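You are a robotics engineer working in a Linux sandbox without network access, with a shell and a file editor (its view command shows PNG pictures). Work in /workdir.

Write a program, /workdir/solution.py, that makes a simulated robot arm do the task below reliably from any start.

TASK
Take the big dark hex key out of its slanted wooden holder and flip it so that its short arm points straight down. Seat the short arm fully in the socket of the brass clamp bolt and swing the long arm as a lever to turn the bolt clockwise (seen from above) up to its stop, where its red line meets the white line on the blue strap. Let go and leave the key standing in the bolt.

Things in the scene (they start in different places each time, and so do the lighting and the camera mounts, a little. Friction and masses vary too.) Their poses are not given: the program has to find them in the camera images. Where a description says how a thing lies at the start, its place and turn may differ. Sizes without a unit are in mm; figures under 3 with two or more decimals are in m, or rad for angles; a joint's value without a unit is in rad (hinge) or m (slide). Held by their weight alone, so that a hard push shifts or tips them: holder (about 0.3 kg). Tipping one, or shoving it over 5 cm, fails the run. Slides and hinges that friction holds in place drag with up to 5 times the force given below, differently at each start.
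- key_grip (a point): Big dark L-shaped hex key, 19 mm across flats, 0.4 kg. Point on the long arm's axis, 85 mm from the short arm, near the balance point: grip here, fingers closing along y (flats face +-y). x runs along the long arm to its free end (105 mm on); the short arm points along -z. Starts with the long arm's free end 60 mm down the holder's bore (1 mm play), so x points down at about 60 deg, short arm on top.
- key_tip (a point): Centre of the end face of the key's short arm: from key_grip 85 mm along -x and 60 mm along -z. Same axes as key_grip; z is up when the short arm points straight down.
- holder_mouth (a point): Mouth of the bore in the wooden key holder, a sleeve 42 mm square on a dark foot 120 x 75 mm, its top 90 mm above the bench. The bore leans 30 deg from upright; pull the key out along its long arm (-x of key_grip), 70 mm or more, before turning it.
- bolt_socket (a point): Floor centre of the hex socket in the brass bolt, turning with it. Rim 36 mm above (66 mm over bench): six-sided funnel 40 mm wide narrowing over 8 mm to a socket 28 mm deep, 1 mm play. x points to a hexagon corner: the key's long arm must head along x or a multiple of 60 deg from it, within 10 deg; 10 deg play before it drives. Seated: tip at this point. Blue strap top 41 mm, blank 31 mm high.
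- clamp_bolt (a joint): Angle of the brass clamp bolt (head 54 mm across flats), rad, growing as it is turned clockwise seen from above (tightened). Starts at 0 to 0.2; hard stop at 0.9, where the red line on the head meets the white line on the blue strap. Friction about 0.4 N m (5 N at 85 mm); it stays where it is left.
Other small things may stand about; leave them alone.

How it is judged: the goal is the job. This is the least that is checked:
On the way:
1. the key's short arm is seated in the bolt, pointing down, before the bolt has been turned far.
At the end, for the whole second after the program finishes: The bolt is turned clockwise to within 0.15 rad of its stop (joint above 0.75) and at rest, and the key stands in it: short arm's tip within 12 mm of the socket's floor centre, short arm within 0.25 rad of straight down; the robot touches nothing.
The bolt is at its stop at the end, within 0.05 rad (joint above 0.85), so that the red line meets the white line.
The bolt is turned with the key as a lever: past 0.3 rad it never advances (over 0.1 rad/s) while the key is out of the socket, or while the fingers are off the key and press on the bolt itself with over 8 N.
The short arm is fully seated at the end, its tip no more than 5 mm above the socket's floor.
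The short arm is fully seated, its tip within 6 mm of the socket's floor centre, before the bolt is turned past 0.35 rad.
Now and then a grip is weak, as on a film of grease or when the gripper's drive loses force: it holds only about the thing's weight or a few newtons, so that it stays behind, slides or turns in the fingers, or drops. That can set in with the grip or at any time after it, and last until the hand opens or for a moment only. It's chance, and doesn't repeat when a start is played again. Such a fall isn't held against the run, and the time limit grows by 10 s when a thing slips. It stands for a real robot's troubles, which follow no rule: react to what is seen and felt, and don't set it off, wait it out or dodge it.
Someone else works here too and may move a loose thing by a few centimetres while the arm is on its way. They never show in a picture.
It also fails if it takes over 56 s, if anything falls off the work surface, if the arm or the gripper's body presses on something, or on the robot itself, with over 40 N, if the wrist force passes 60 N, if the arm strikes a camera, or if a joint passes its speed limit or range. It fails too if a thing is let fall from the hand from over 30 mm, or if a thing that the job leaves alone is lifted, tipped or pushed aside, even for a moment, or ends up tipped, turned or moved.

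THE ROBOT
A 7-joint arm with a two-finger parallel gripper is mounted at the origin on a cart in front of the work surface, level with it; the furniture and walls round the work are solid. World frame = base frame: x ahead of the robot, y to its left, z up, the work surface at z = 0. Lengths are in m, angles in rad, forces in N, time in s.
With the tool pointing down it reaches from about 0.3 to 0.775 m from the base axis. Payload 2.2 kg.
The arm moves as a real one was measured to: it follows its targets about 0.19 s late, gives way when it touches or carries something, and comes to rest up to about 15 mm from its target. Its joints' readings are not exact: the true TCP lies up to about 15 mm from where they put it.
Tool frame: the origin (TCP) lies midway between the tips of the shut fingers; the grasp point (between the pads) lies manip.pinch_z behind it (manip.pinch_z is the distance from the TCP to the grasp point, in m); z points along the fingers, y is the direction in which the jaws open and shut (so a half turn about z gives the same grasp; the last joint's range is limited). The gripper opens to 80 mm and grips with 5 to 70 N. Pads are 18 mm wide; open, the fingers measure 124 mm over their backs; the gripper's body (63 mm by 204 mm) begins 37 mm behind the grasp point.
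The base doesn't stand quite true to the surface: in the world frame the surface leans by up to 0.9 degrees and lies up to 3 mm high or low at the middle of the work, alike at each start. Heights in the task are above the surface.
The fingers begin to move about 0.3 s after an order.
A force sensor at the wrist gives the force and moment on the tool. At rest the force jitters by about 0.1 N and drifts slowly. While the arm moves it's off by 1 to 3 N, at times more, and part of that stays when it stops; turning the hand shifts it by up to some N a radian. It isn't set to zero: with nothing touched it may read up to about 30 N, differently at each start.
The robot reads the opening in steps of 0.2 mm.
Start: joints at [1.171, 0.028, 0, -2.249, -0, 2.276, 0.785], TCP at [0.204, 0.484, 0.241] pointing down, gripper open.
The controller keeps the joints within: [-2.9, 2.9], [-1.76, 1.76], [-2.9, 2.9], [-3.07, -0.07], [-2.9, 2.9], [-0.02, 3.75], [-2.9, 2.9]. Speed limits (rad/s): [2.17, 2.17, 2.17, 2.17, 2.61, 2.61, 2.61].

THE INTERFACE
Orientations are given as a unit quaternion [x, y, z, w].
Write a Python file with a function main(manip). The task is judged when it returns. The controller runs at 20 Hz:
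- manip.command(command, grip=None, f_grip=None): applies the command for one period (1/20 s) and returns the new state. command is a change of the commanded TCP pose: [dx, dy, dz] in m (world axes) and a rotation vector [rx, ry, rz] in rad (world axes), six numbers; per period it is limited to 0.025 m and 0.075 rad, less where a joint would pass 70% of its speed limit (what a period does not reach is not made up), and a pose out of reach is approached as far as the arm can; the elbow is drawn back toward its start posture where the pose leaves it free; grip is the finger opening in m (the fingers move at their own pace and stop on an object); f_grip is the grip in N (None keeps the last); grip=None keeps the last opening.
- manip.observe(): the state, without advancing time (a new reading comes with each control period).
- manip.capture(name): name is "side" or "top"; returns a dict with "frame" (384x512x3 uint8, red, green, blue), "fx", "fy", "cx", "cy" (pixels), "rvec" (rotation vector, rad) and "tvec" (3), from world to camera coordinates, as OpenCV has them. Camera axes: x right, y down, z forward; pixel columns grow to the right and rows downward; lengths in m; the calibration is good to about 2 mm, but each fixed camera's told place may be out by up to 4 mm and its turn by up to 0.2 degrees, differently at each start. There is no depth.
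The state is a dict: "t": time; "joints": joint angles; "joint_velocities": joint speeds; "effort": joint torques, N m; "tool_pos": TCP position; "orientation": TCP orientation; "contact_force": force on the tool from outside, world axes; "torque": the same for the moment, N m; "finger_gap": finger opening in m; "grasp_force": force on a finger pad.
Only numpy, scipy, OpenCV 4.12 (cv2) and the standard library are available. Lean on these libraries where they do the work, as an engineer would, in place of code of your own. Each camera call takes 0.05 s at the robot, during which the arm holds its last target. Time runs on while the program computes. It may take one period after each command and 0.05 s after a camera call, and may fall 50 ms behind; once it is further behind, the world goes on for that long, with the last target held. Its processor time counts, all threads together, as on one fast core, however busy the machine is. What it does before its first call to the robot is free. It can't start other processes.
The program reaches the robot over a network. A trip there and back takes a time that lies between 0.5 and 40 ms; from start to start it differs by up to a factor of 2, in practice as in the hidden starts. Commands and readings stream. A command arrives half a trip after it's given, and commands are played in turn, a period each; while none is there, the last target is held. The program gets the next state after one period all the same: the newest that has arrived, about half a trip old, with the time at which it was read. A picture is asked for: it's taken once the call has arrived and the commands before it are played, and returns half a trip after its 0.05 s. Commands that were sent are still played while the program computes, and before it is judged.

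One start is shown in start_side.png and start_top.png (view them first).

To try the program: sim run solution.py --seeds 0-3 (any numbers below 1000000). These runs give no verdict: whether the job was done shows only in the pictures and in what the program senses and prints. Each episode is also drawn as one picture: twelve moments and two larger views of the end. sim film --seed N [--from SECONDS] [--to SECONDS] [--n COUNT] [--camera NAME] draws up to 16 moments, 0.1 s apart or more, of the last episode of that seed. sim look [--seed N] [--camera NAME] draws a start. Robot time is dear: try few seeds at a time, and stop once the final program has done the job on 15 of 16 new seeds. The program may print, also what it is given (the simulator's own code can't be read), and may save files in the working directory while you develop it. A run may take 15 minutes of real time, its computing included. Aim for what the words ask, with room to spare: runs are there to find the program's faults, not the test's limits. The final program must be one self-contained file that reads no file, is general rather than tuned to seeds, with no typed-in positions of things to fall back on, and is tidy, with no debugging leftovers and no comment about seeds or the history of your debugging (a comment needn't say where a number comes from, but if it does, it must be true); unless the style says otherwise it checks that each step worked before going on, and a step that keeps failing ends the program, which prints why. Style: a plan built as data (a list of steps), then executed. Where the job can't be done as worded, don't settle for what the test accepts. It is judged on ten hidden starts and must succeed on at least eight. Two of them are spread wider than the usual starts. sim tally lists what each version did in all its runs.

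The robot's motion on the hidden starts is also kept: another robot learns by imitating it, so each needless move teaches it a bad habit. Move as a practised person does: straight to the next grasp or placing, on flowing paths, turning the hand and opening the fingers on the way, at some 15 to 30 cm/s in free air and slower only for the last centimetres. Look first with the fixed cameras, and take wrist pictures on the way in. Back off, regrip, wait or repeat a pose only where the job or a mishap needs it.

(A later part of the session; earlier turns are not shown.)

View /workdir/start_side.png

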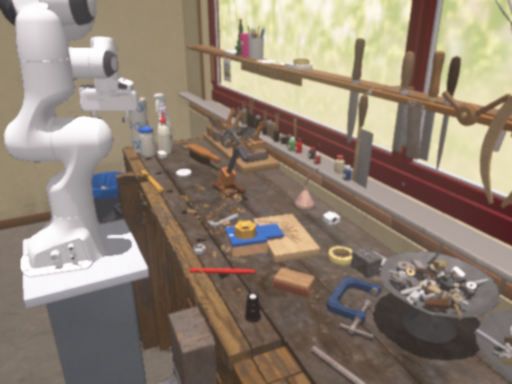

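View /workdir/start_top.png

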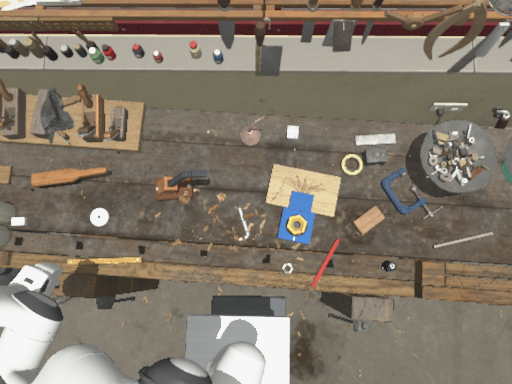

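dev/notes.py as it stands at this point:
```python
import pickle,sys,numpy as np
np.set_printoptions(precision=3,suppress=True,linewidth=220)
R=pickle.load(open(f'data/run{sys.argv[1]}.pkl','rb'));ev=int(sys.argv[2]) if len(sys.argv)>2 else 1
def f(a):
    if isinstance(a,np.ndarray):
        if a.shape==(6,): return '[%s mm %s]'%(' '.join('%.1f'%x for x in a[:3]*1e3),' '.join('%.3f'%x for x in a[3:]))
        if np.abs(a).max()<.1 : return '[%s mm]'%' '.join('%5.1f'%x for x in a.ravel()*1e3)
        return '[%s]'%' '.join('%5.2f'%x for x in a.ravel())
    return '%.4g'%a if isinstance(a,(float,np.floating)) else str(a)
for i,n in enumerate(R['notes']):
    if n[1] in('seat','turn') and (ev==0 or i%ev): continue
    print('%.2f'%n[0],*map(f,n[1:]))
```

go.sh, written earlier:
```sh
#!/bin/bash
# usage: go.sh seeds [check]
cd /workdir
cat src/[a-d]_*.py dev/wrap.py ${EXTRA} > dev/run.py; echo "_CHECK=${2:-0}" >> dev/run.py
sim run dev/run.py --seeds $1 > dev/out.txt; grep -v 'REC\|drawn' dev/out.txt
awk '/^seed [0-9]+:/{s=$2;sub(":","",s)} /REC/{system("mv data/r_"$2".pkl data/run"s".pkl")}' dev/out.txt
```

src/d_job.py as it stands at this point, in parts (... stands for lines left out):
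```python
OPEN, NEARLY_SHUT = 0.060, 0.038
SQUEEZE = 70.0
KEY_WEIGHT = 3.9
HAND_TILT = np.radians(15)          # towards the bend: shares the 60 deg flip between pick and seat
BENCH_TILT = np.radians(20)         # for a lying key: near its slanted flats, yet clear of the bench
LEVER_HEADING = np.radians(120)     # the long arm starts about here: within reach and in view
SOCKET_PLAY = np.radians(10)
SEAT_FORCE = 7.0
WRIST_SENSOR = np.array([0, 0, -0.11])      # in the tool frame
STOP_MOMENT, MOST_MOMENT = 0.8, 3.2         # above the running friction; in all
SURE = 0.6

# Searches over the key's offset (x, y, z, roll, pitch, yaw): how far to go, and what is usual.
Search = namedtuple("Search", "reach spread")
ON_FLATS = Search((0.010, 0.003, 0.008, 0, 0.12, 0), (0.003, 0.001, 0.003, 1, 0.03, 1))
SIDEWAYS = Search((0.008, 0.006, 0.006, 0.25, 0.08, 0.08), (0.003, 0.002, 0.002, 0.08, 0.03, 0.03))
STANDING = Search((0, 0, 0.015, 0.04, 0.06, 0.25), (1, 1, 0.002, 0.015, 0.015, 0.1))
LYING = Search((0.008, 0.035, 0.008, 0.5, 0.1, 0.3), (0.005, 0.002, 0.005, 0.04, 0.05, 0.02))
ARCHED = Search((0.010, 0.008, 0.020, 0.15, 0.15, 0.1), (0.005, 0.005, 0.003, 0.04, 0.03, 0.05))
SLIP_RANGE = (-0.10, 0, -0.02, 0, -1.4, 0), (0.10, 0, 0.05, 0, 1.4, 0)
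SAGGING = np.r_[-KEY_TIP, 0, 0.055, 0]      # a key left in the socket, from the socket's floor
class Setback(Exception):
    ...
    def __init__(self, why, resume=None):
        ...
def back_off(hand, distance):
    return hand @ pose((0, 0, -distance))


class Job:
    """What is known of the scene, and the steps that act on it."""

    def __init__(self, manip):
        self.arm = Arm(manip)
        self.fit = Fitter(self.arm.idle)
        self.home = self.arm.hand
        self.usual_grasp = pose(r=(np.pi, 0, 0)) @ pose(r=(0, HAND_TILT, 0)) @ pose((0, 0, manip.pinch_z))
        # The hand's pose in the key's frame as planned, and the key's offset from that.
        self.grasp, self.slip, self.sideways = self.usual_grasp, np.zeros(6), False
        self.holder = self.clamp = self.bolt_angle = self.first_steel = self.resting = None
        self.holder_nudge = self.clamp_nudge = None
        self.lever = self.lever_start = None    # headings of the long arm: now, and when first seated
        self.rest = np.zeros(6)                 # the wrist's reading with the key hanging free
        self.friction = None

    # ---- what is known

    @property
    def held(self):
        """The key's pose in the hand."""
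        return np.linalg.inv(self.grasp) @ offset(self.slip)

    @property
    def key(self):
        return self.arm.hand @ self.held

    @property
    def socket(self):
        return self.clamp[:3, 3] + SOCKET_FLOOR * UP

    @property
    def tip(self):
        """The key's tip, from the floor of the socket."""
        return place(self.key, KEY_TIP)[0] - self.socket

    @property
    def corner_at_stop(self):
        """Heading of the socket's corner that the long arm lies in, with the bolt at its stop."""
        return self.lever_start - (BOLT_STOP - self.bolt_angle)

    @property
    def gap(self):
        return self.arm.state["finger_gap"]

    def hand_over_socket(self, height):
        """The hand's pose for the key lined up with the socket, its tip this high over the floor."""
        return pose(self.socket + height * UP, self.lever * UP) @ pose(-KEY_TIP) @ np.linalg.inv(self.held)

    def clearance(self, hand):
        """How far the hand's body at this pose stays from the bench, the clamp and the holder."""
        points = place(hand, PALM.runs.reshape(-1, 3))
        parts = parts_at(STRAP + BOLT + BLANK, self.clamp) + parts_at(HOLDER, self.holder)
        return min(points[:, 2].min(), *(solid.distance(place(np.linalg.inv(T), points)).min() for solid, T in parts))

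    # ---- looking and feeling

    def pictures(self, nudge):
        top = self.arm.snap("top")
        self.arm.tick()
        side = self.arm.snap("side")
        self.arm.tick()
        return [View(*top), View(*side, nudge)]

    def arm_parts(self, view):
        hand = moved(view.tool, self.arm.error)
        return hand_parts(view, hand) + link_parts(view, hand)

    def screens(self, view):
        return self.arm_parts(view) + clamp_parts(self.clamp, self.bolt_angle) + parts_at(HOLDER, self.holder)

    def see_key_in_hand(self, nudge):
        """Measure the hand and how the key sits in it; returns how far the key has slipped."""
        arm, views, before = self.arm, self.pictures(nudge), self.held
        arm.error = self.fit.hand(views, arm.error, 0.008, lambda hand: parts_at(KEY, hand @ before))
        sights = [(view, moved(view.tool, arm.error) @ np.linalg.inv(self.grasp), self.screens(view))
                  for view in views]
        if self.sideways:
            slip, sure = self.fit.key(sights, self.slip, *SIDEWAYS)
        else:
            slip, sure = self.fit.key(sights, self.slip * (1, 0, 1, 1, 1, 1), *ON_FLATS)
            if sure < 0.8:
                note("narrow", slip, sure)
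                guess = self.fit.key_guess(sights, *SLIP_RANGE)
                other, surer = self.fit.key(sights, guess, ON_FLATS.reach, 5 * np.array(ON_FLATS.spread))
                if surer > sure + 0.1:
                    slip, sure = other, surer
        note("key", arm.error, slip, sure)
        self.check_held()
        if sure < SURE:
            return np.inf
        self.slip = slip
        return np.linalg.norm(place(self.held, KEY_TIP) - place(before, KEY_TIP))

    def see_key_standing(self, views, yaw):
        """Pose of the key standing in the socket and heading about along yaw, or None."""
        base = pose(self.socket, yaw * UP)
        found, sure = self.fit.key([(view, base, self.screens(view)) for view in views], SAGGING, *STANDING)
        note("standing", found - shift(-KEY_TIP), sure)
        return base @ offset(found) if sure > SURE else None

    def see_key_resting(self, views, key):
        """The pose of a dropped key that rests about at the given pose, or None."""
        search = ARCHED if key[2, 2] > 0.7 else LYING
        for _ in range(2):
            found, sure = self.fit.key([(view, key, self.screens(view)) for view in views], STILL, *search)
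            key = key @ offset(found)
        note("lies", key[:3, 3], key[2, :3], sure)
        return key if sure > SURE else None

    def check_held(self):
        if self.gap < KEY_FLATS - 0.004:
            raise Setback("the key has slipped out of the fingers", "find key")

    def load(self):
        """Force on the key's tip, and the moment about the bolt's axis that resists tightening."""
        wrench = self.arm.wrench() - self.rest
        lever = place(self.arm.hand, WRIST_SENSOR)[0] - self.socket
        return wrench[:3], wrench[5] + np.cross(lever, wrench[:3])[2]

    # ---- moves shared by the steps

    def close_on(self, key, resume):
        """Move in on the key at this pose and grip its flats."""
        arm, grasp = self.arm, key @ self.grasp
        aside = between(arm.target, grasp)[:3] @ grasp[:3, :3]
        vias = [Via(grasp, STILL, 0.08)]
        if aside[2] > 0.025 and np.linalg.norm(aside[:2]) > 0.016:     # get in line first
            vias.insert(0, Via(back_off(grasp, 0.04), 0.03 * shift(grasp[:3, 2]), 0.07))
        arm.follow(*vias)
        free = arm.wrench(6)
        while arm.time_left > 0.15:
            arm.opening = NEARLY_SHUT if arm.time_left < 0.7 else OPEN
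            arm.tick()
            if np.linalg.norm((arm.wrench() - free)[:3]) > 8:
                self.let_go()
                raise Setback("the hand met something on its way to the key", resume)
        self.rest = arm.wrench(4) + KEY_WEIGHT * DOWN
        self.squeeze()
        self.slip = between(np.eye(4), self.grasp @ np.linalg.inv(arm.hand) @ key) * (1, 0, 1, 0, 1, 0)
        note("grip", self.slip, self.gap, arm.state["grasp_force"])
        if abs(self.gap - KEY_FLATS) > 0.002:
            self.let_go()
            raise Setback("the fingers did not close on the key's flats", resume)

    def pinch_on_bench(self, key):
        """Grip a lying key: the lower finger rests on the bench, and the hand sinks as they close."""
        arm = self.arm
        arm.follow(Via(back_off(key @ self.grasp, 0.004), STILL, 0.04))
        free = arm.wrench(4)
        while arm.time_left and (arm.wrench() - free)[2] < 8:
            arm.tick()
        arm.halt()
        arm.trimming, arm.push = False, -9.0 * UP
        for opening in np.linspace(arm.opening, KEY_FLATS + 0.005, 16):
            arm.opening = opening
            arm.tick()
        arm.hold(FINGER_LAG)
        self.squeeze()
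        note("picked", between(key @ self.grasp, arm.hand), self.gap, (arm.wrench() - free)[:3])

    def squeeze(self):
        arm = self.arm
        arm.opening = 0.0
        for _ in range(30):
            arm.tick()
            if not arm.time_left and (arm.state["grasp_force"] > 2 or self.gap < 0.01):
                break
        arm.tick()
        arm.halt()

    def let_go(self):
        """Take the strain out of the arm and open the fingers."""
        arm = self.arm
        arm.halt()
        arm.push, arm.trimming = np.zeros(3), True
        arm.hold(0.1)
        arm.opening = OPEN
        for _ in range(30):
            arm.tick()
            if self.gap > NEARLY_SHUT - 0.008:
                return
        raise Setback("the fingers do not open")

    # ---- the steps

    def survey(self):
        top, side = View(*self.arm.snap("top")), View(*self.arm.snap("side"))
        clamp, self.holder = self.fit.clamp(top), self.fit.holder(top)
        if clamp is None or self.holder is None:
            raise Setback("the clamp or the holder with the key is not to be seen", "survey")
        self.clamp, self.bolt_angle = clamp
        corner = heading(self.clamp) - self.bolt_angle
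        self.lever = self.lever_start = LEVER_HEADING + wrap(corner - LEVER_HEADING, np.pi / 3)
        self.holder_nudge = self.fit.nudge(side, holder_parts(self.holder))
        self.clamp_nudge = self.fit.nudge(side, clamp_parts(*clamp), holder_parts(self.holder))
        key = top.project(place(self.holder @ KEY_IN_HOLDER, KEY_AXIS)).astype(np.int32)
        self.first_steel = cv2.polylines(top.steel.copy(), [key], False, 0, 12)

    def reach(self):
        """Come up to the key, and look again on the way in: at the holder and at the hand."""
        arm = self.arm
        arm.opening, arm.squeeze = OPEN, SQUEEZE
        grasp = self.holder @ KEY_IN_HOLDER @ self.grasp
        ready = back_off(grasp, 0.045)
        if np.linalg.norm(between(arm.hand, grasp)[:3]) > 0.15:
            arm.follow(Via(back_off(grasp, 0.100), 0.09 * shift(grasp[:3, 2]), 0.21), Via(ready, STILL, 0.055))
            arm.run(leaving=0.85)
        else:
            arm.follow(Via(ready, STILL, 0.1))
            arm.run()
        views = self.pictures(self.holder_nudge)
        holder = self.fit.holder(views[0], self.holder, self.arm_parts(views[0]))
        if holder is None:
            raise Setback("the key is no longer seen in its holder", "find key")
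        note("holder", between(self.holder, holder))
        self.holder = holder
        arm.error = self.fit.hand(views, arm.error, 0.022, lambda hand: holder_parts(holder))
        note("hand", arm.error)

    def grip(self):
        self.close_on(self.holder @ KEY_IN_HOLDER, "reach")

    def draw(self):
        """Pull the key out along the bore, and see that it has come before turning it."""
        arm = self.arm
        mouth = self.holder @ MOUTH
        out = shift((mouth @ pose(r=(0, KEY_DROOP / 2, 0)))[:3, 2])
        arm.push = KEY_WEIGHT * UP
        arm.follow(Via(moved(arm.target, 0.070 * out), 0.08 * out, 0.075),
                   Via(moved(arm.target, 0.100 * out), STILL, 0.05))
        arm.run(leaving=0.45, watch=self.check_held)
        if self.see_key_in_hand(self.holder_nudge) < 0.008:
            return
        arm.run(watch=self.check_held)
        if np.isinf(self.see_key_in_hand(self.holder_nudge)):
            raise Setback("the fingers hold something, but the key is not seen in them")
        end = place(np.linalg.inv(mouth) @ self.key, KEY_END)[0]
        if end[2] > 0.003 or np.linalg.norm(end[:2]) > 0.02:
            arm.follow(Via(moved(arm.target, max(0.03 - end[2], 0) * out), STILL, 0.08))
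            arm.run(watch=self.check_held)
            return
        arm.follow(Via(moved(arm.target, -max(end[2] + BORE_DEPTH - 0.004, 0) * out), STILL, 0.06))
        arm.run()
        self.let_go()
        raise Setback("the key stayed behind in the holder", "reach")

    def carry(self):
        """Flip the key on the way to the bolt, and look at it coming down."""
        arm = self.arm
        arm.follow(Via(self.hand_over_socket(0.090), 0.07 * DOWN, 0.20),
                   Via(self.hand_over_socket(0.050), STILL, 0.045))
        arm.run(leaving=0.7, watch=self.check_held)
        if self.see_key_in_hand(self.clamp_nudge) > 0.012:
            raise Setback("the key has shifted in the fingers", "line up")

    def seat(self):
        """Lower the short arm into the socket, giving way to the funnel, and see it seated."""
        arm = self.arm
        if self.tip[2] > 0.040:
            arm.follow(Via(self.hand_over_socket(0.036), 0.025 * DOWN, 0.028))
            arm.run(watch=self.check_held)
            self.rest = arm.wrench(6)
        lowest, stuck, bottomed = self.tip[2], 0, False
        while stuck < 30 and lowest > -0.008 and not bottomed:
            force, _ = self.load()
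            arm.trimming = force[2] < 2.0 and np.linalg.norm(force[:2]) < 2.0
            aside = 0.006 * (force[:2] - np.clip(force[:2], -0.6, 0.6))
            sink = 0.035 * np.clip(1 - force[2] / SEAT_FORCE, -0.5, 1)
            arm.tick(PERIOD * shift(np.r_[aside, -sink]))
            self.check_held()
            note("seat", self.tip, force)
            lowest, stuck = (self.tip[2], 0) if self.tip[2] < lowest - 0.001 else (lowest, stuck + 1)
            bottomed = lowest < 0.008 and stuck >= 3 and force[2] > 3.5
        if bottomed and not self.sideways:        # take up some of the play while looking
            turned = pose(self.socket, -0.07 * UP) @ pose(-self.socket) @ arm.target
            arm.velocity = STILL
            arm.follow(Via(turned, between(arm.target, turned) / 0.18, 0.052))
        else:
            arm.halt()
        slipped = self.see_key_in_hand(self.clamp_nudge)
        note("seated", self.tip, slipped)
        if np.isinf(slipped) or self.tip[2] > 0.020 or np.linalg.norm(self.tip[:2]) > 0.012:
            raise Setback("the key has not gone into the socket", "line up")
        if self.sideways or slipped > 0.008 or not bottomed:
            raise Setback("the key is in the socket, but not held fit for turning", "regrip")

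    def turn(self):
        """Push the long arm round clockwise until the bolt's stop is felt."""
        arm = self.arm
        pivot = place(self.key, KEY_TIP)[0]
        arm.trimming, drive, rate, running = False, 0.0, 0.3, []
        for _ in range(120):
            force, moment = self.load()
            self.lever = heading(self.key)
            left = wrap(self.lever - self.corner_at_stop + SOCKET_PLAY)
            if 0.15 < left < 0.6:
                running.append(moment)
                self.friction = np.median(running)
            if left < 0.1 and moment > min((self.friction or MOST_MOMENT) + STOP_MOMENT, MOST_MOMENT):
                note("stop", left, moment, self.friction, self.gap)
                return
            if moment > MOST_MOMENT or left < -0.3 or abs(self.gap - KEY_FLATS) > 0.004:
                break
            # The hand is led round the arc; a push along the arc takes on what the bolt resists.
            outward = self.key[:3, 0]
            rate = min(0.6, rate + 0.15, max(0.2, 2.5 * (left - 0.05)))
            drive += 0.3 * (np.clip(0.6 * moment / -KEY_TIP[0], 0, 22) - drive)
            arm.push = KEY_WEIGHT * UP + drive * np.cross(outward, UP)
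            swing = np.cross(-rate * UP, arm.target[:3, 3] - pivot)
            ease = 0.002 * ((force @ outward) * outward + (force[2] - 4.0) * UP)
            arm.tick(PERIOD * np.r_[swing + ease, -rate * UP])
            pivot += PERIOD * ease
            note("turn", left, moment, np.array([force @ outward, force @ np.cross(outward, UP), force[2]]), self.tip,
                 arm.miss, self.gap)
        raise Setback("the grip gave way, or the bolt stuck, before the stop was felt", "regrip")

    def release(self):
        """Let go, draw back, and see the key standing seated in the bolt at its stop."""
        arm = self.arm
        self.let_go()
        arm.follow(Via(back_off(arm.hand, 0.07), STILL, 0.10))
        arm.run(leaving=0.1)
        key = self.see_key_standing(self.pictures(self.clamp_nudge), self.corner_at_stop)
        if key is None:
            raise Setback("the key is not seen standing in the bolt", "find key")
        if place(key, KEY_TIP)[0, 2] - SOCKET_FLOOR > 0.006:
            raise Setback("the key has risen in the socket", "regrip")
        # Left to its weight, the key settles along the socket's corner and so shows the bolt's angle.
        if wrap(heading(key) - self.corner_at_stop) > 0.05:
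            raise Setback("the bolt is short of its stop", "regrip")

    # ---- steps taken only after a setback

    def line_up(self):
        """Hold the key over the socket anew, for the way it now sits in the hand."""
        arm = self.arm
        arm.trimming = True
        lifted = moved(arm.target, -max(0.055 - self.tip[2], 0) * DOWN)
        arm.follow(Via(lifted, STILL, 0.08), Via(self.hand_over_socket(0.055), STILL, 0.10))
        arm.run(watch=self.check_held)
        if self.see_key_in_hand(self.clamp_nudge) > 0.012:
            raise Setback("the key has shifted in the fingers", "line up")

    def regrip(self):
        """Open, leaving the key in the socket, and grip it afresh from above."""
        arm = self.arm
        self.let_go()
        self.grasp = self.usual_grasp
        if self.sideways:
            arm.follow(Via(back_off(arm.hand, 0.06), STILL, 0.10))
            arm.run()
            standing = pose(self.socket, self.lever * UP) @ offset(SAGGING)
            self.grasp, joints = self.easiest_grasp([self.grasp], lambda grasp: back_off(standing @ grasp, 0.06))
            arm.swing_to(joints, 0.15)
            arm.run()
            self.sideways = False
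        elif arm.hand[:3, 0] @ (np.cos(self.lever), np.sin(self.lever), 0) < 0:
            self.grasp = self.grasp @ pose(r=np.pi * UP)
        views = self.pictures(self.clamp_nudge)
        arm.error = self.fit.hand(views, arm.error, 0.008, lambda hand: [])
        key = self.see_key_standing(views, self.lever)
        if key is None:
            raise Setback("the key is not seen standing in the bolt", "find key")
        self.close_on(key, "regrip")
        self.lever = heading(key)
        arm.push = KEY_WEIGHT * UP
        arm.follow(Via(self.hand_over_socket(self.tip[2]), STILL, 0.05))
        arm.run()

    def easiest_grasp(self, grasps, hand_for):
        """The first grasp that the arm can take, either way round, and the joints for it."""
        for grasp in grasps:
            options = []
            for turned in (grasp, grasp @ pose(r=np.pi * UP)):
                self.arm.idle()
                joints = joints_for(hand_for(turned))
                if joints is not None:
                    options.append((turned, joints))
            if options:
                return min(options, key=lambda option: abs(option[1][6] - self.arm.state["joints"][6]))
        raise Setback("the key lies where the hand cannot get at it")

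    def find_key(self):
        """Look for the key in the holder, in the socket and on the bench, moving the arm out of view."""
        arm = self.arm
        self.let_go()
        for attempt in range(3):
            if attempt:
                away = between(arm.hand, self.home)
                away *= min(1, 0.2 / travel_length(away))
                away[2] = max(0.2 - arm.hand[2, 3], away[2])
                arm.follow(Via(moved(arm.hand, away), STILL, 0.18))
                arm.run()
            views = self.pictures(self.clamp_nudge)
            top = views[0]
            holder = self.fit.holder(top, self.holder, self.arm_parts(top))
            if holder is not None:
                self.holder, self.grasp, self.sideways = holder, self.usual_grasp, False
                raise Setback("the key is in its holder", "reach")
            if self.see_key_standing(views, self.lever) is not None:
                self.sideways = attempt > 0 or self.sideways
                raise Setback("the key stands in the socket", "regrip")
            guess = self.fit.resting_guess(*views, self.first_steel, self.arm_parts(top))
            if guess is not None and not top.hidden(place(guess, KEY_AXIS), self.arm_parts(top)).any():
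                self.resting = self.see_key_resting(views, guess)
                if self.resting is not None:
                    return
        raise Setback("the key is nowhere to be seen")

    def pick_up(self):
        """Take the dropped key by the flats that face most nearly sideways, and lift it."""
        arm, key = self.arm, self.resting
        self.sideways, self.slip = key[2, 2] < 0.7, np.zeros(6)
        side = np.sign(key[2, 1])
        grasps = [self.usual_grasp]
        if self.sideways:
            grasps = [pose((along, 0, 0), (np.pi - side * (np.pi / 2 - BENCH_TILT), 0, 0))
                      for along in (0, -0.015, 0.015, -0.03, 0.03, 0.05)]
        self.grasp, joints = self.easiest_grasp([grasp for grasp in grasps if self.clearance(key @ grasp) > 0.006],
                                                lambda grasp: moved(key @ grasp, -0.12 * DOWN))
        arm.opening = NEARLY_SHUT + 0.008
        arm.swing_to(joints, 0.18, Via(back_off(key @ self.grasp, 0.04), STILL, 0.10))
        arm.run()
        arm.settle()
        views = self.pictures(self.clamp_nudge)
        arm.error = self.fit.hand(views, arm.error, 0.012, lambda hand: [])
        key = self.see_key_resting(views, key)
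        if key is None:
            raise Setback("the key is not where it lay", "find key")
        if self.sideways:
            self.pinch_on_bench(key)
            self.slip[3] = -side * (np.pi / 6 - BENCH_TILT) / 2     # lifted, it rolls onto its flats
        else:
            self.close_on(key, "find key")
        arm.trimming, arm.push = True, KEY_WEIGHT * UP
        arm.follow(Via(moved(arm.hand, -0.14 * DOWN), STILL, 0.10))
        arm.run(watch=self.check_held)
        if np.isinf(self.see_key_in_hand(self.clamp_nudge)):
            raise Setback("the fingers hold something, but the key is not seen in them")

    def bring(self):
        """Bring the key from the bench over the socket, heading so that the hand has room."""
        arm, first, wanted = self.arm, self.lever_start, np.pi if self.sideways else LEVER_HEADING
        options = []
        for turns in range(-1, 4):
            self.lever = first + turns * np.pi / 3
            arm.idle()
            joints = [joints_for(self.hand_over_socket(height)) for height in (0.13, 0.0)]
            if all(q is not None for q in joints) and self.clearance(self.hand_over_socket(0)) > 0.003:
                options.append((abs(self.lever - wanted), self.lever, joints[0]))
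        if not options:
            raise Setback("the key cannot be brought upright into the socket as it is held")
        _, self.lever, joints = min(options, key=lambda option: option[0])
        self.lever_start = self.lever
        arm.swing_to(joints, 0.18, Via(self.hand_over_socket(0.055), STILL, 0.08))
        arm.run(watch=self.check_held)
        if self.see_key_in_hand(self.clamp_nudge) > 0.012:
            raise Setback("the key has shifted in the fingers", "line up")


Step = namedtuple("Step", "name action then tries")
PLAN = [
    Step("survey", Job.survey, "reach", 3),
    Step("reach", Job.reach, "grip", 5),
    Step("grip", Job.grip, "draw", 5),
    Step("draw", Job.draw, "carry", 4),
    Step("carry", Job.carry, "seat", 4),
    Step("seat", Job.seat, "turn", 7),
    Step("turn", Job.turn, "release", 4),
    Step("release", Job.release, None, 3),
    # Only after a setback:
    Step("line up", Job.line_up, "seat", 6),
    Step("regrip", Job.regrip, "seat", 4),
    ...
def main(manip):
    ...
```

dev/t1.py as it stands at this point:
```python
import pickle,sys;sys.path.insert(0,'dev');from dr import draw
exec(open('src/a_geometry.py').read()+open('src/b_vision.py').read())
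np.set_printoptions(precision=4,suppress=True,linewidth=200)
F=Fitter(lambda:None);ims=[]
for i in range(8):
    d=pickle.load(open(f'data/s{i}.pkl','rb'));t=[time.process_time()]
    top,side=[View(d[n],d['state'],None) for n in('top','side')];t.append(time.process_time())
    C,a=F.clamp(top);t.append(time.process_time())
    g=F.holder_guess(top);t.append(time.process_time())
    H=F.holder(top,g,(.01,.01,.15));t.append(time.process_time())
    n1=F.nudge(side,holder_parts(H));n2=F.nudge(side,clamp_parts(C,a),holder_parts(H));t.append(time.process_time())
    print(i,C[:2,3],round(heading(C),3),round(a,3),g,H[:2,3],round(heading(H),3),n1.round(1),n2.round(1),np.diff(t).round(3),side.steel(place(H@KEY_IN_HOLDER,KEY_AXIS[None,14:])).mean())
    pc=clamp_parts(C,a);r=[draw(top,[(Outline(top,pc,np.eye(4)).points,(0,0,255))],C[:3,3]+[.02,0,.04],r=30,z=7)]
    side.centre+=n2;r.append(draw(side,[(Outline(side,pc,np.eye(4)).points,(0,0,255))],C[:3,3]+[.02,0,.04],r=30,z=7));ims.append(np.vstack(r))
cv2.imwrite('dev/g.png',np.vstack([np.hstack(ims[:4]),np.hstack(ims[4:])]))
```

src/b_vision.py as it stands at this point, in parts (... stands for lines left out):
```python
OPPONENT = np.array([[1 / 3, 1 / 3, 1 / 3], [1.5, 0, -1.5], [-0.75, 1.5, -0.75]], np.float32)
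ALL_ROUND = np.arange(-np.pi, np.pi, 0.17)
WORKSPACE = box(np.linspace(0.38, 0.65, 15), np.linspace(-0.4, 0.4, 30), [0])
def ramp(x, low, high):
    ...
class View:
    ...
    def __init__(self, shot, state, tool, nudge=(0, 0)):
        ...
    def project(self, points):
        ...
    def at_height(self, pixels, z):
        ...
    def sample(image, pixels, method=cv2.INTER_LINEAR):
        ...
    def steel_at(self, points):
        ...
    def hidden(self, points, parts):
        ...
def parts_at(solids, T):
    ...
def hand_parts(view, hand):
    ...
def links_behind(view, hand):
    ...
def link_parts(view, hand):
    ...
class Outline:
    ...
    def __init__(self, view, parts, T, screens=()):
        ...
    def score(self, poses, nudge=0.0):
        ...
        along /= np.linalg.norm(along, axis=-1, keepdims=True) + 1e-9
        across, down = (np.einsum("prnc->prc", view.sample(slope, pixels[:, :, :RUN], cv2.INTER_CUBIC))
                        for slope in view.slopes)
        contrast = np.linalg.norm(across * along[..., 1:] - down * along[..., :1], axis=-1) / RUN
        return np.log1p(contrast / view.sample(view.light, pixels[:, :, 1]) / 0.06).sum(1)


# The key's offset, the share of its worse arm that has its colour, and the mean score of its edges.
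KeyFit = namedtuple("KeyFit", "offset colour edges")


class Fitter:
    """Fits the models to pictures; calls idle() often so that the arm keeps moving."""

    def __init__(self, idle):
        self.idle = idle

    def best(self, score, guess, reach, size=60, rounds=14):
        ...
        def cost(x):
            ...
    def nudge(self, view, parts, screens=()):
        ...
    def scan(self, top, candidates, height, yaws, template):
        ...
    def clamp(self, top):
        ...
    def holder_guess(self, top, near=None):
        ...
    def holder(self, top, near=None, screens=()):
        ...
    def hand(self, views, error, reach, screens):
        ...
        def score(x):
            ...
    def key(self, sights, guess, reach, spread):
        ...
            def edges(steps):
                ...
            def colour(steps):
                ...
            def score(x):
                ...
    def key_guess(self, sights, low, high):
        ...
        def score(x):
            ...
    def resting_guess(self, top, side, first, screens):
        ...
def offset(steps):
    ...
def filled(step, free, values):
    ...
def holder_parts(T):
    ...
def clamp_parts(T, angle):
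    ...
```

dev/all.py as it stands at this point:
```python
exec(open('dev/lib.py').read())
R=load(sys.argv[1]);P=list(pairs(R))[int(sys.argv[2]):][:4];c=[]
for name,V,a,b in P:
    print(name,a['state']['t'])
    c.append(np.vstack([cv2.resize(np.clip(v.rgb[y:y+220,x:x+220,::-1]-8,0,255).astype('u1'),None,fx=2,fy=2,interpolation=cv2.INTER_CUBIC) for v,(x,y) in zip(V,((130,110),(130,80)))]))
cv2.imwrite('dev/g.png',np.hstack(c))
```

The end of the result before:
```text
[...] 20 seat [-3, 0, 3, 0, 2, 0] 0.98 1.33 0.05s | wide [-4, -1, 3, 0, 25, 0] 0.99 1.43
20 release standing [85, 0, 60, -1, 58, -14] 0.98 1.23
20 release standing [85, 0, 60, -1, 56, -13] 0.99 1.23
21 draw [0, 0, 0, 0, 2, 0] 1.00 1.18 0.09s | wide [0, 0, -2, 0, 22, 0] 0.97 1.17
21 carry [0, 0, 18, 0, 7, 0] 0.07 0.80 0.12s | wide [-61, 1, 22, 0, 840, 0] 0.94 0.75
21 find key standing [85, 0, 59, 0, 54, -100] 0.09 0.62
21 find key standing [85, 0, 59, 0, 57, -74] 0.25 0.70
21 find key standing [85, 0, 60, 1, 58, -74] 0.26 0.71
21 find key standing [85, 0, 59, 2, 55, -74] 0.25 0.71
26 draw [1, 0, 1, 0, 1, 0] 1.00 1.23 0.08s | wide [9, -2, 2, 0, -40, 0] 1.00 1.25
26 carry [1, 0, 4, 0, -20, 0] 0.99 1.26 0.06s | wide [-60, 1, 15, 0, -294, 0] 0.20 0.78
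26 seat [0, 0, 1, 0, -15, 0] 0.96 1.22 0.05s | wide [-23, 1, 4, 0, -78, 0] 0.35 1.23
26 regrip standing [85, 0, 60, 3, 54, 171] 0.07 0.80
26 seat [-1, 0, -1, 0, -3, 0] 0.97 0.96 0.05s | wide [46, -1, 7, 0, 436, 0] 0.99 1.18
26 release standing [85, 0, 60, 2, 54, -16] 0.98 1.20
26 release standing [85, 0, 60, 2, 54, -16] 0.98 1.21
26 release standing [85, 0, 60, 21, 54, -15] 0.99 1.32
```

```bash
cd /workdir; python3 - <<'E'
d=open('src/d_job.py').read()
i=d.index("        if self.sideways:\n            slip, sure");j=d.index("        return np.linalg.norm(place(self.held")
d=d[:i]+'''        if self.sideways:
            fit = self.fit.key(sights, self.slip, *SIDEWAYS)
        else:
            fit = self.fit.key(sights, self.slip * (1, 0, 1, 1, 1, 1), *ON_FLATS)
            if fit.colour < 0.85 or fit.edges < 0.9:
                note("narrow", *fit)
                guess = self.fit.key_guess(sights, *SLIP_RANGE)
                far = self.fit.key(sights, guess, ON_FLATS.reach, 5 * np.array(ON_FLATS.spread))
                if far.colour + far.edges > fit.colour + fit.edges + 0.15:
                    fit = far
        note("key", arm.error, *fit)
        self.check_held()
        if not fit.sure:
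            return np.inf
        self.slip = fit.offset
'''+d[j:]
d=d.replace('''        found, sure = self.fit.key([(view, base, self.screens(view)) for view in views], SAGGING, *STANDING)
        note("standing", found - shift(-KEY_TIP), sure)
        return base @ offset(found) if sure > SURE else None
''','''        fit = self.fit.key([(view, base, self.screens(view)) for view in views], SAGGING, *STANDING)
        note("standing", fit.offset - shift(-KEY_TIP), *fit[1:])
        return base @ offset(fit.offset) if fit.sure else None
''')
i=d.index("        search = ARCHED");j=d.index("    def check_held")
d=d[:i]+'''        fit = self.fit.key([(view, key, self.screens(view)) for view in views], STILL,
                           *(ARCHED if key[2, 2] > 0.7 else LYING))
        note("lies", key[:3, 3], key[2, :3], *fit)
        return key @ offset(fit.offset) if fit.sure else None

'''+d[j:]
d=d.replace("SURE = 0.6\n","")
d=d.replace("            arm.opening = NEARLY_SHUT if arm.time_left < 0.7 else OPEN\n","            if arm.time_left < 0.7:\n                arm.opening = NEARLY_SHUT\n")
d=d.replace("def let_go(self):","def let_go(self, opening=OPEN):").replace('''        arm.hold(0.1)
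        arm.opening = OPEN
''','''        arm.hold(0.1)
        arm.opening = opening
''')
d=d.replace("        while stuck < 30 and lowest","        while stuck < 45 and lowest")
d=d.replace('''            sink = 0.035''','''            if stuck > 15:
                aside += 0.05 * np.array([np.cos(0.5 * stuck), np.sin(0.5 * stuck)])
            sink = 0.035''')
d=d.replace('''        if np.isinf(slipped) or self.tip[2] > 0.020 or np.linalg.norm(self.tip[:2]) > 0.012:
            raise Setback("the key has not gone into the socket", "line up")
''','''        on_axis = np.isfinite(slipped) and np.linalg.norm(self.tip[:2]) < 0.012
        if not on_axis or self.tip[2] > 0.020 or self.key[2, 2] < np.cos(0.2):
            self.slips_in_funnel += on_axis and slipped > 0.008 and not self.sideways
            if self.slips_in_funnel > 1:
                raise Setback("the key keeps turning in the fingers", "renew grip")
            raise Setback("the key has not gone into the socket", "line up")
''')
d=d.replace("        self.friction = None\n","        self.friction, self.slips_in_funnel = None, 0\n")
d=d.replace('''    def regrip(self):''','''    def renew_grip(self):
        """Prop the key with its tip in the funnel and its free end on the bench, and grip afresh."""
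        arm = self.arm
        self.slips_in_funnel = 0
        key = pose(self.socket + FUNNEL_FOOT * UP, self.lever * UP) @ pose(r=(0, PROPPED, 0)) @ pose(-KEY_TIP)
        arm.trimming = True
        arm.follow(Via(key @ np.linalg.inv(self.held), STILL, 0.06))
        arm.run()
        self.let_go(NEARLY_SHUT)        # close enough to keep it from toppling
        self.close_on(key, "find key")
        arm.push = KEY_WEIGHT * UP

    def regrip(self):''')
d=d.replace("SEAT_FORCE = 7.0\n","SEAT_FORCE = 7.0\nFUNNEL_FOOT = 0.029                 # above the socket's floor\nPROPPED = 0.54                      # pitch of a key that reaches from there down to the bench\n")
d=d.replace('''    Step("regrip"''','''    Step("renew grip", Job.renew_grip, "line up", 2),
    Step("regrip"''')
open('src/d_job.py','w').write(d)
b=open('src/b_vision.py').read()
i=b.index("# The key's offset, the share");j=b.index("class Fitter")
b=b[:i]+'''class KeyFit(namedtuple("KeyFit", "offset colour edges")):
    """The key's offset, the share of its worse arm that has its colour, and its edges' mean score."""

    @property
    def sure(self):
        return self.colour > 0.6 and self.edges > 0.8


'''+b[j:]
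open('src/b_vision.py','w').write(b)
E
python3 -c "
exec(open('dev/lib.py').read())
k=pose((0,0,.059))@pose(r=(0,PROPPED,0))@pose(-KEY_TIP);print(place(k,SECTIONS[0])[:,2].min())"
dev/go.sh 25 0 '("draw",0,None,None,5)'; python3 dev/notes.py 25 0 | sed -n '/STEP draw/,$p'
dev/go.sh 27 0 '("carry",0.5,None,None,5)'; python3 dev/notes.py 27 0 | sed -n '/STEP carry/,$p'
```

```text
0.0033679140443759747
seed 25: ran (42.75 s)
  peaks (forces smoothed over 0.04 s; joint_speed as a share of its limit): {'wrist_N': 12.39, 'joint_speed': 0.57}
  printed:
    seat: the key has not gone into the socket
    turn: the grip gave way, or the bolt stuck, before the stop was felt
    seat: the key has not gone into the socket
    seat: the key is in the socket, but not held fit for turning
    seat: the key is in the socket, but not held fit for turning
    regrip: the key is not seen standing in the bolt
    find key: the key stands in the socket
    seat: the key is in the socket, but not held fit for turning
    Giving up: 'regrip' has been tried 4 times.
    t end 41.34
1 run
4.52 STEP draw
6.08 key [-9.6 -1.3 -5.3 mm 0.000 0.000 0.000] [1.3 -1.8 0.5 mm -0.000 -0.017 -0.000] 0.958 1.025
6.08 STEP carry
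8.28 key [-7.4 2.6 -2.5 mm 0.000 0.000 0.000] [0.8 -0.1 0.9 mm -0.000 -0.005 -0.000] 0.9895 1.034
8.28 STEP seat
11.54 key [-7.4 3.7 -2.5 mm 0.000 0.000 0.000] [-1.3 -0.3 4.0 mm -0.000 0.364 -0.000] 0.9666 1.234
11.54 seated [  0.5 -10.4  25.8 mm] 0.0414
11.54 STEP line up
13.35 key [-6.3 4.5 -2.2 mm 0.000 0.000 0.000] [-1.6 -0.2 4.1 mm -0.000 0.439 -0.000] 0.9905 1.142
13.35 STEP seat
16.71 narrow [-2.6 -0.7 6.2 mm -0.000 0.463 -0.000] 0.8225 0.9914
16.96 key [-7.0 5.0 -1.0 mm 0.000 0.000 0.000] [-2.6 -0.7 6.2 mm -0.000 0.463 -0.000] 0.8225 0.9914
16.96 seated [ -4.2   7.2   5.9 mm] 0.004781
16.96 STEP turn
20.36 STEP regrip
21.32 standing [0.0 0.0 -16.2 mm -0.001 0.054 0.226] 0.9504 0.8654
23.57 grip [-0.0 -0.0 -2.7 mm 0.000 -0.002 -0.000] 0.01862 69.96
23.87 STEP seat
24.23 narrow [-0.7 3.3 -2.1 mm 0.000 -0.002 -0.000] 0.8753 0.7631
24.52 key [-6.3 4.2 -4.2 mm 0.000 0.000 0.000] [7.5 -3.0 3.8 mm 0.000 0.522 0.000] 0.9425 1.155
24.52 seated [ -8.6 -13.9  34.8 mm] 0.05396
24.52 STEP line up
26.63 key [-4.4 6.3 -2.6 mm 0.000 0.000 0.000] [9.1 -0.3 3.4 mm 0.000 0.523 0.000] 0.9923 1.069
26.63 STEP seat
33.29 key [-4.3 6.3 -1.7 mm 0.000 0.000 0.000] [10.3 1.6 1.2 mm 0.000 0.525 0.000] 0.9861 1.118
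33.29 seated [  1.5   5.2  12.0 mm] 0.002969
33.29 STEP regrip
34.35 standing [0.0 0.0 -28.3 mm -0.001 0.055 0.147] 0.9311 0.8572
36.75 grip [-4.0 0.0 -6.2 mm 0.000 0.001 -0.000] 0.02005 62.34
37.10 STEP seat
37.66 key [-7.1 3.9 -3.7 mm 0.000 0.000 0.000] [-3.7 0.4 -4.8 mm 0.000 0.012 -0.000] 0.9166 0.9761
37.66 seated [  0.5  -4.8 -27.7 mm] 0.002414
37.66 STEP regrip
38.77 standing [0.0 0.0 -60.3 mm 0.001 0.058 0.096] 0.2222 0.8596
38.77 STEP find key
39.23 holderfit 1.016 0
39.33 standing [0.0 0.0 -9.2 mm 0.004 0.057 -0.038] 0.9615 1.047
39.33 STEP regrip
39.83 standing [0.0 0.0 -9.2 mm 0.003 0.057 -0.042] 0.9615 1.048
40.63 grip [3.7 -0.0 9.0 mm -0.000 -0.013 0.000] 0.02005 61.89
40.98 STEP seat
41.34 key [-6.5 4.2 -3.7 mm 0.000 0.000 0.000] [3.3 -0.0 8.2 mm -0.000 -0.017 0.000] 0.9487 1.044
41.34 seated [  0.8  -0.1 -12.7 mm] 0.001117
seed 27: ran (26.88 s)
  peaks (forces smoothed over 0.04 s; joint_speed as a share of its limit): {'wrist_N': 13.21, 'joint_speed': 0.52}
  printed:
    seat: the key has not gone into the socket
    seat: the key is in the socket, but not held fit for turning
    Done: the bolt is at its stop and the key stands in it.
    t end 25.48
1 run
5.72 STEP carry
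7.98 key [-2.2 2.4 -0.4 mm 0.000 0.000 0.000] [-0.3 -0.2 2.0 mm -0.000 -0.005 -0.000] 0.9895 1.433
7.98 STEP seat
11.29 narrow [-0.8 -0.2 3.2 mm -0.000 -0.004 -0.000] 0.3492 0.8557
11.59 key [-2.5 3.2 -1.5 mm 0.000 0.000 0.000] [1.1 -0.3 2.3 mm 0.000 0.507 0.000] 0.9923 1.353
11.59 seated [  5.4 -17.5  34.2 mm] 0.05139
11.59 STEP line up
13.59 key [-0.8 3.8 -1.7 mm 0.000 0.000 0.000] [0.3 -0.4 4.3 mm 0.000 0.545 0.000] 0.9909 1.403
13.59 STEP seat
16.80 key [-1.7 3.5 -0.9 mm 0.000 0.000 0.000] [0.0 -0.4 4.3 mm 0.000 0.637 0.000] 0.9833 1.219
16.80 seated [ -2.2  -2.4  10.6 mm] 0.00941
16.80 STEP regrip
17.76 standing [0.0 0.0 0.7 mm 0.004 0.054 0.001] 0.9818 1.169
20.11 grip [-1.3 -0.0 -1.8 mm 0.000 -0.001 -0.000] 0.01862 69.95
20.41 STEP seat
21.67 key [-3.0 1.7 -0.5 mm 0.000 0.000 0.000] [-2.1 -0.2 4.4 mm 0.000 0.001 -0.000] 0.9733 1.284
21.67 seated [ -1.7  -1.8  -0.6 mm] 0.006492
21.67 STEP turn
23.97 stop -0.06042 2.134 1.275 0.01862
23.97 STEP release
25.48 standing [0.0 0.0 -0.3 mm 0.004 0.057 -0.019] 0.9846 1.363
```

```bash
cd /workdir; python3 - <<'E'
d=open('src/d_job.py').read()
d=d.replace('''    def see_key_in_hand(self, nudge):
        """Measure the hand and how the key sits in it; returns how far the key has slipped."""
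''','''    def see_key_in_hand(self, nudge, suspected=None):
        """Measure the hand and how the key sits in it; returns how far its tip has slipped.

        Unless the key is plainly where it was, a suspected slip and a wide search
        are tried too. The result is infinite if the key is not seen at all.
        """
''')
i=d.index("            if fit.colour < 0.85");j=d.index('        note("key", arm.error')
d=d[:i]+'''            if fit.colour < 0.9 or fit.edges < 0.9 or np.abs(fit.offset - self.slip)[4] > 0.05:
                guesses = [self.fit.key_guess(sights, *SLIP_RANGE)] + ([] if suspected is None else [suspected])
                others = [self.fit.key(sights, guess, *ON_FLATS) for guess in guesses]
                for f in [fit] + others: note("narrow", *f)
                other = max(others, key=lambda fit: fit.colour + fit.edges)
                if other.colour + other.edges > fit.colour + fit.edges + 0.1:
                    fit = other
'''+d[j:]
d=d.replace('''        return base @ offset(fit.offset) if fit.sure else None
''','''        found = fit.offset.copy()
        found[2] = max(found[2], SAGGING[2])        # it cannot be below the floor
        return base @ offset(found) if fit.sure else None
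''')
d=d.replace('''        slipped = self.see_key_in_hand(self.clamp_nudge)
        note("seated"''','''        # A weak grip lets the key turn in the fingers while its tip stays in the funnel.
        pivoted = self.slip + np.r_[0, 0, 0, 0, (FUNNEL_FOOT - self.tip[2]) / 0.075, 0]
        slipped = self.see_key_in_hand(self.clamp_nudge, pivoted)
        note("seated"''')
i=d.index("        on_axis = ");j=d.index('''            raise Setback("the key has not gone''')
d=d[:i]+'''        if np.isinf(slipped):
            raise Setback("the key is not seen in the socket", "line up")
        if np.linalg.norm(self.tip[:2]) > 0.008 or self.tip[2] > 0.020 or self.key[2, 2] < np.cos(0.2):
            if slipped > 0.008 and not self.sideways:
                raise Setback("the key has turned in the fingers", "renew grip")
'''+d[j:]
d=d.replace("self.friction, self.slips_in_funnel = None, 0","self.friction = None")
i=d.index("        self.slips_in_funnel = 0");j=d.index("        self.let_go(NEARLY_SHUT)")
d=d[:i]+'''        key = pose(self.socket + FUNNEL_FOOT * UP, self.lever * UP) @ pose(r=(0, PROPPED, 0)) @ pose(-KEY_TIP)
        hand = key @ np.linalg.inv(self.held)
        arm.trimming = True
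        arm.follow(Via(moved(hand, -0.012 * DOWN), STILL, 0.06), Via(hand, STILL, 0.03))
        arm.run(watch=self.check_held)
        if self.see_key_in_hand(self.clamp_nudge) > 0.012 and place(self.key, KEY_END)[0, 2] > 0.025:
            raise Setback("the key has shifted in the fingers", "renew grip")
'''+d[j:]
d=d.replace('Job.renew_grip, "line up", 2','Job.renew_grip, "line up", 4')
d=d.replace('''            if left < 0.1 and moment''','''            if len(running) > 8 and self.friction < 0.15:
                raise Setback("the key turns without driving the bolt", "line up")
            if left < 0.1 and moment''')
d=d.replace('''        arm.trimming = True
        lifted = moved''','''        arm.trimming, arm.push = True, KEY_WEIGHT * UP
        lifted = moved''')
open('src/d_job.py','w').write(d)
E
dev/go.sh 25 0 '("draw",0,None,None,5)'; python3 dev/notes.py 25 0 | sed -n '/STEP seat/,$p'
dev/go.sh 28 0 '("carry",0.5,None,None,5)'; python3 dev/notes.py 28 0 | sed -n '/STEP carry/,$p'
```

```text
seed 25: ran (26.23 s)
  peaks (forces smoothed over 0.04 s; joint_speed as a share of its limit): {'wrist_N': 8.76, 'joint_speed': 0.58}
  printed:
    seat: the key has turned in the fingers
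    Done: the bolt is at its stop and the key stands in it.
    t end 24.82
1 run
8.33 STEP seat
12.14 narrow [-0.8 -0.1 1.6 mm -0.000 0.485 -0.000] 0.9605 1.298
12.14 narrow [-3.3 0.1 1.9 mm 0.000 0.476 0.000] 0.9438 1.318
12.14 narrow [-0.6 -0.2 1.4 mm 0.000 0.491 0.000] 0.9762 1.292
12.14 key [-7.6 3.7 -2.6 mm 0.000 0.000 0.000] [-0.8 -0.1 1.6 mm -0.000 0.485 -0.000] 0.9605 1.298
12.14 seated [  1.5 -12.9  33.5 mm] 0.05041
12.14 STEP renew grip
13.20 key [-8.1 2.7 -3.0 mm 0.000 0.000 0.000] [-2.0 -0.2 1.7 mm -0.000 0.483 -0.000] 0.9749 1.204
15.80 grip [-1.5 -0.0 -0.8 mm -0.000 0.004 0.000] 0.01862 69.97
15.80 STEP line up
18.06 key [-7.3 3.2 -2.8 mm 0.000 0.000 0.000] [-1.0 0.1 -1.3 mm -0.000 0.004 0.000] 0.9895 1.126
18.06 STEP seat
20.82 key [-7.4 3.7 -2.8 mm 0.000 0.000 0.000] [-1.5 -0.0 -1.9 mm -0.000 0.001 0.000] 0.9714 1.179
20.82 seated [ -0.6  -2.9   1.3 mm] 0.0008925
20.82 STEP turn
23.32 stop -0.06152 1.622 0.6347 0.01862
23.32 STEP release
24.82 standing [0.0 0.0 -0.7 mm 0.001 0.057 -0.014] 0.9846 0.9794
seed 28: ran (28.22 s)
  peaks (forces smoothed over 0.04 s; joint_speed as a share of its limit): {'wrist_N': 11.16, 'joint_speed': 0.31}
  printed:
    seat: the key has turned in the fingers
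    Done: the bolt is at its stop and the key stands in it.
    t end 26.82
1 run
7.08 STEP carry
10.28 key [-7.3 3.7 -2.5 mm 0.000 0.000 0.000] [-0.6 -0.1 -0.5 mm -0.000 -0.019 -0.000] 0.9956 1.558
10.28 STEP seat
14.33 narrow [0.1 0.1 -1.9 mm -0.000 0.476 -0.000] 0.9695 1.374
14.33 narrow [2.0 -0.1 -2.8 mm 0.000 0.490 0.000] 0.9737 1.367
14.33 narrow [0.2 0.0 -2.0 mm 0.000 0.482 0.000] 0.9736 1.379
14.33 key [-7.5 3.5 -1.8 mm 0.000 0.000 0.000] [0.1 0.1 -1.9 mm -0.000 0.476 -0.000] 0.9695 1.374
14.33 seated [  6.1 -11.6  35.8 mm] 0.04993
14.33 STEP renew grip
15.49 key [-8.3 2.7 -1.7 mm 0.000 0.000 0.000] [-3.5 -0.0 -3.0 mm -0.000 0.488 -0.000] 0.9469 1.303
18.09 grip [-1.0 0.0 1.1 mm -0.000 -0.006 0.000] 0.01862 69.86
18.09 STEP line up
20.35 key [-7.4 4.3 -3.2 mm 0.000 0.000 0.000] [-1.8 -0.1 0.8 mm -0.000 -0.012 0.000] 0.9951 1.565
20.35 STEP seat
22.76 key [-7.5 4.4 -2.5 mm 0.000 0.000 0.000] [-2.4 -0.1 0.4 mm -0.000 -0.020 0.000] 0.9861 1.276
22.76 seated [  0.7   0.6   2.1 mm] 0.001108
22.76 STEP turn
25.26 stop -0.05928 2.168 1.235 0.01862
25.26 STEP release
26.82 standing [0.0 0.0 -0.3 mm 0.000 0.057 -0.017] 0.9221 1.176
```

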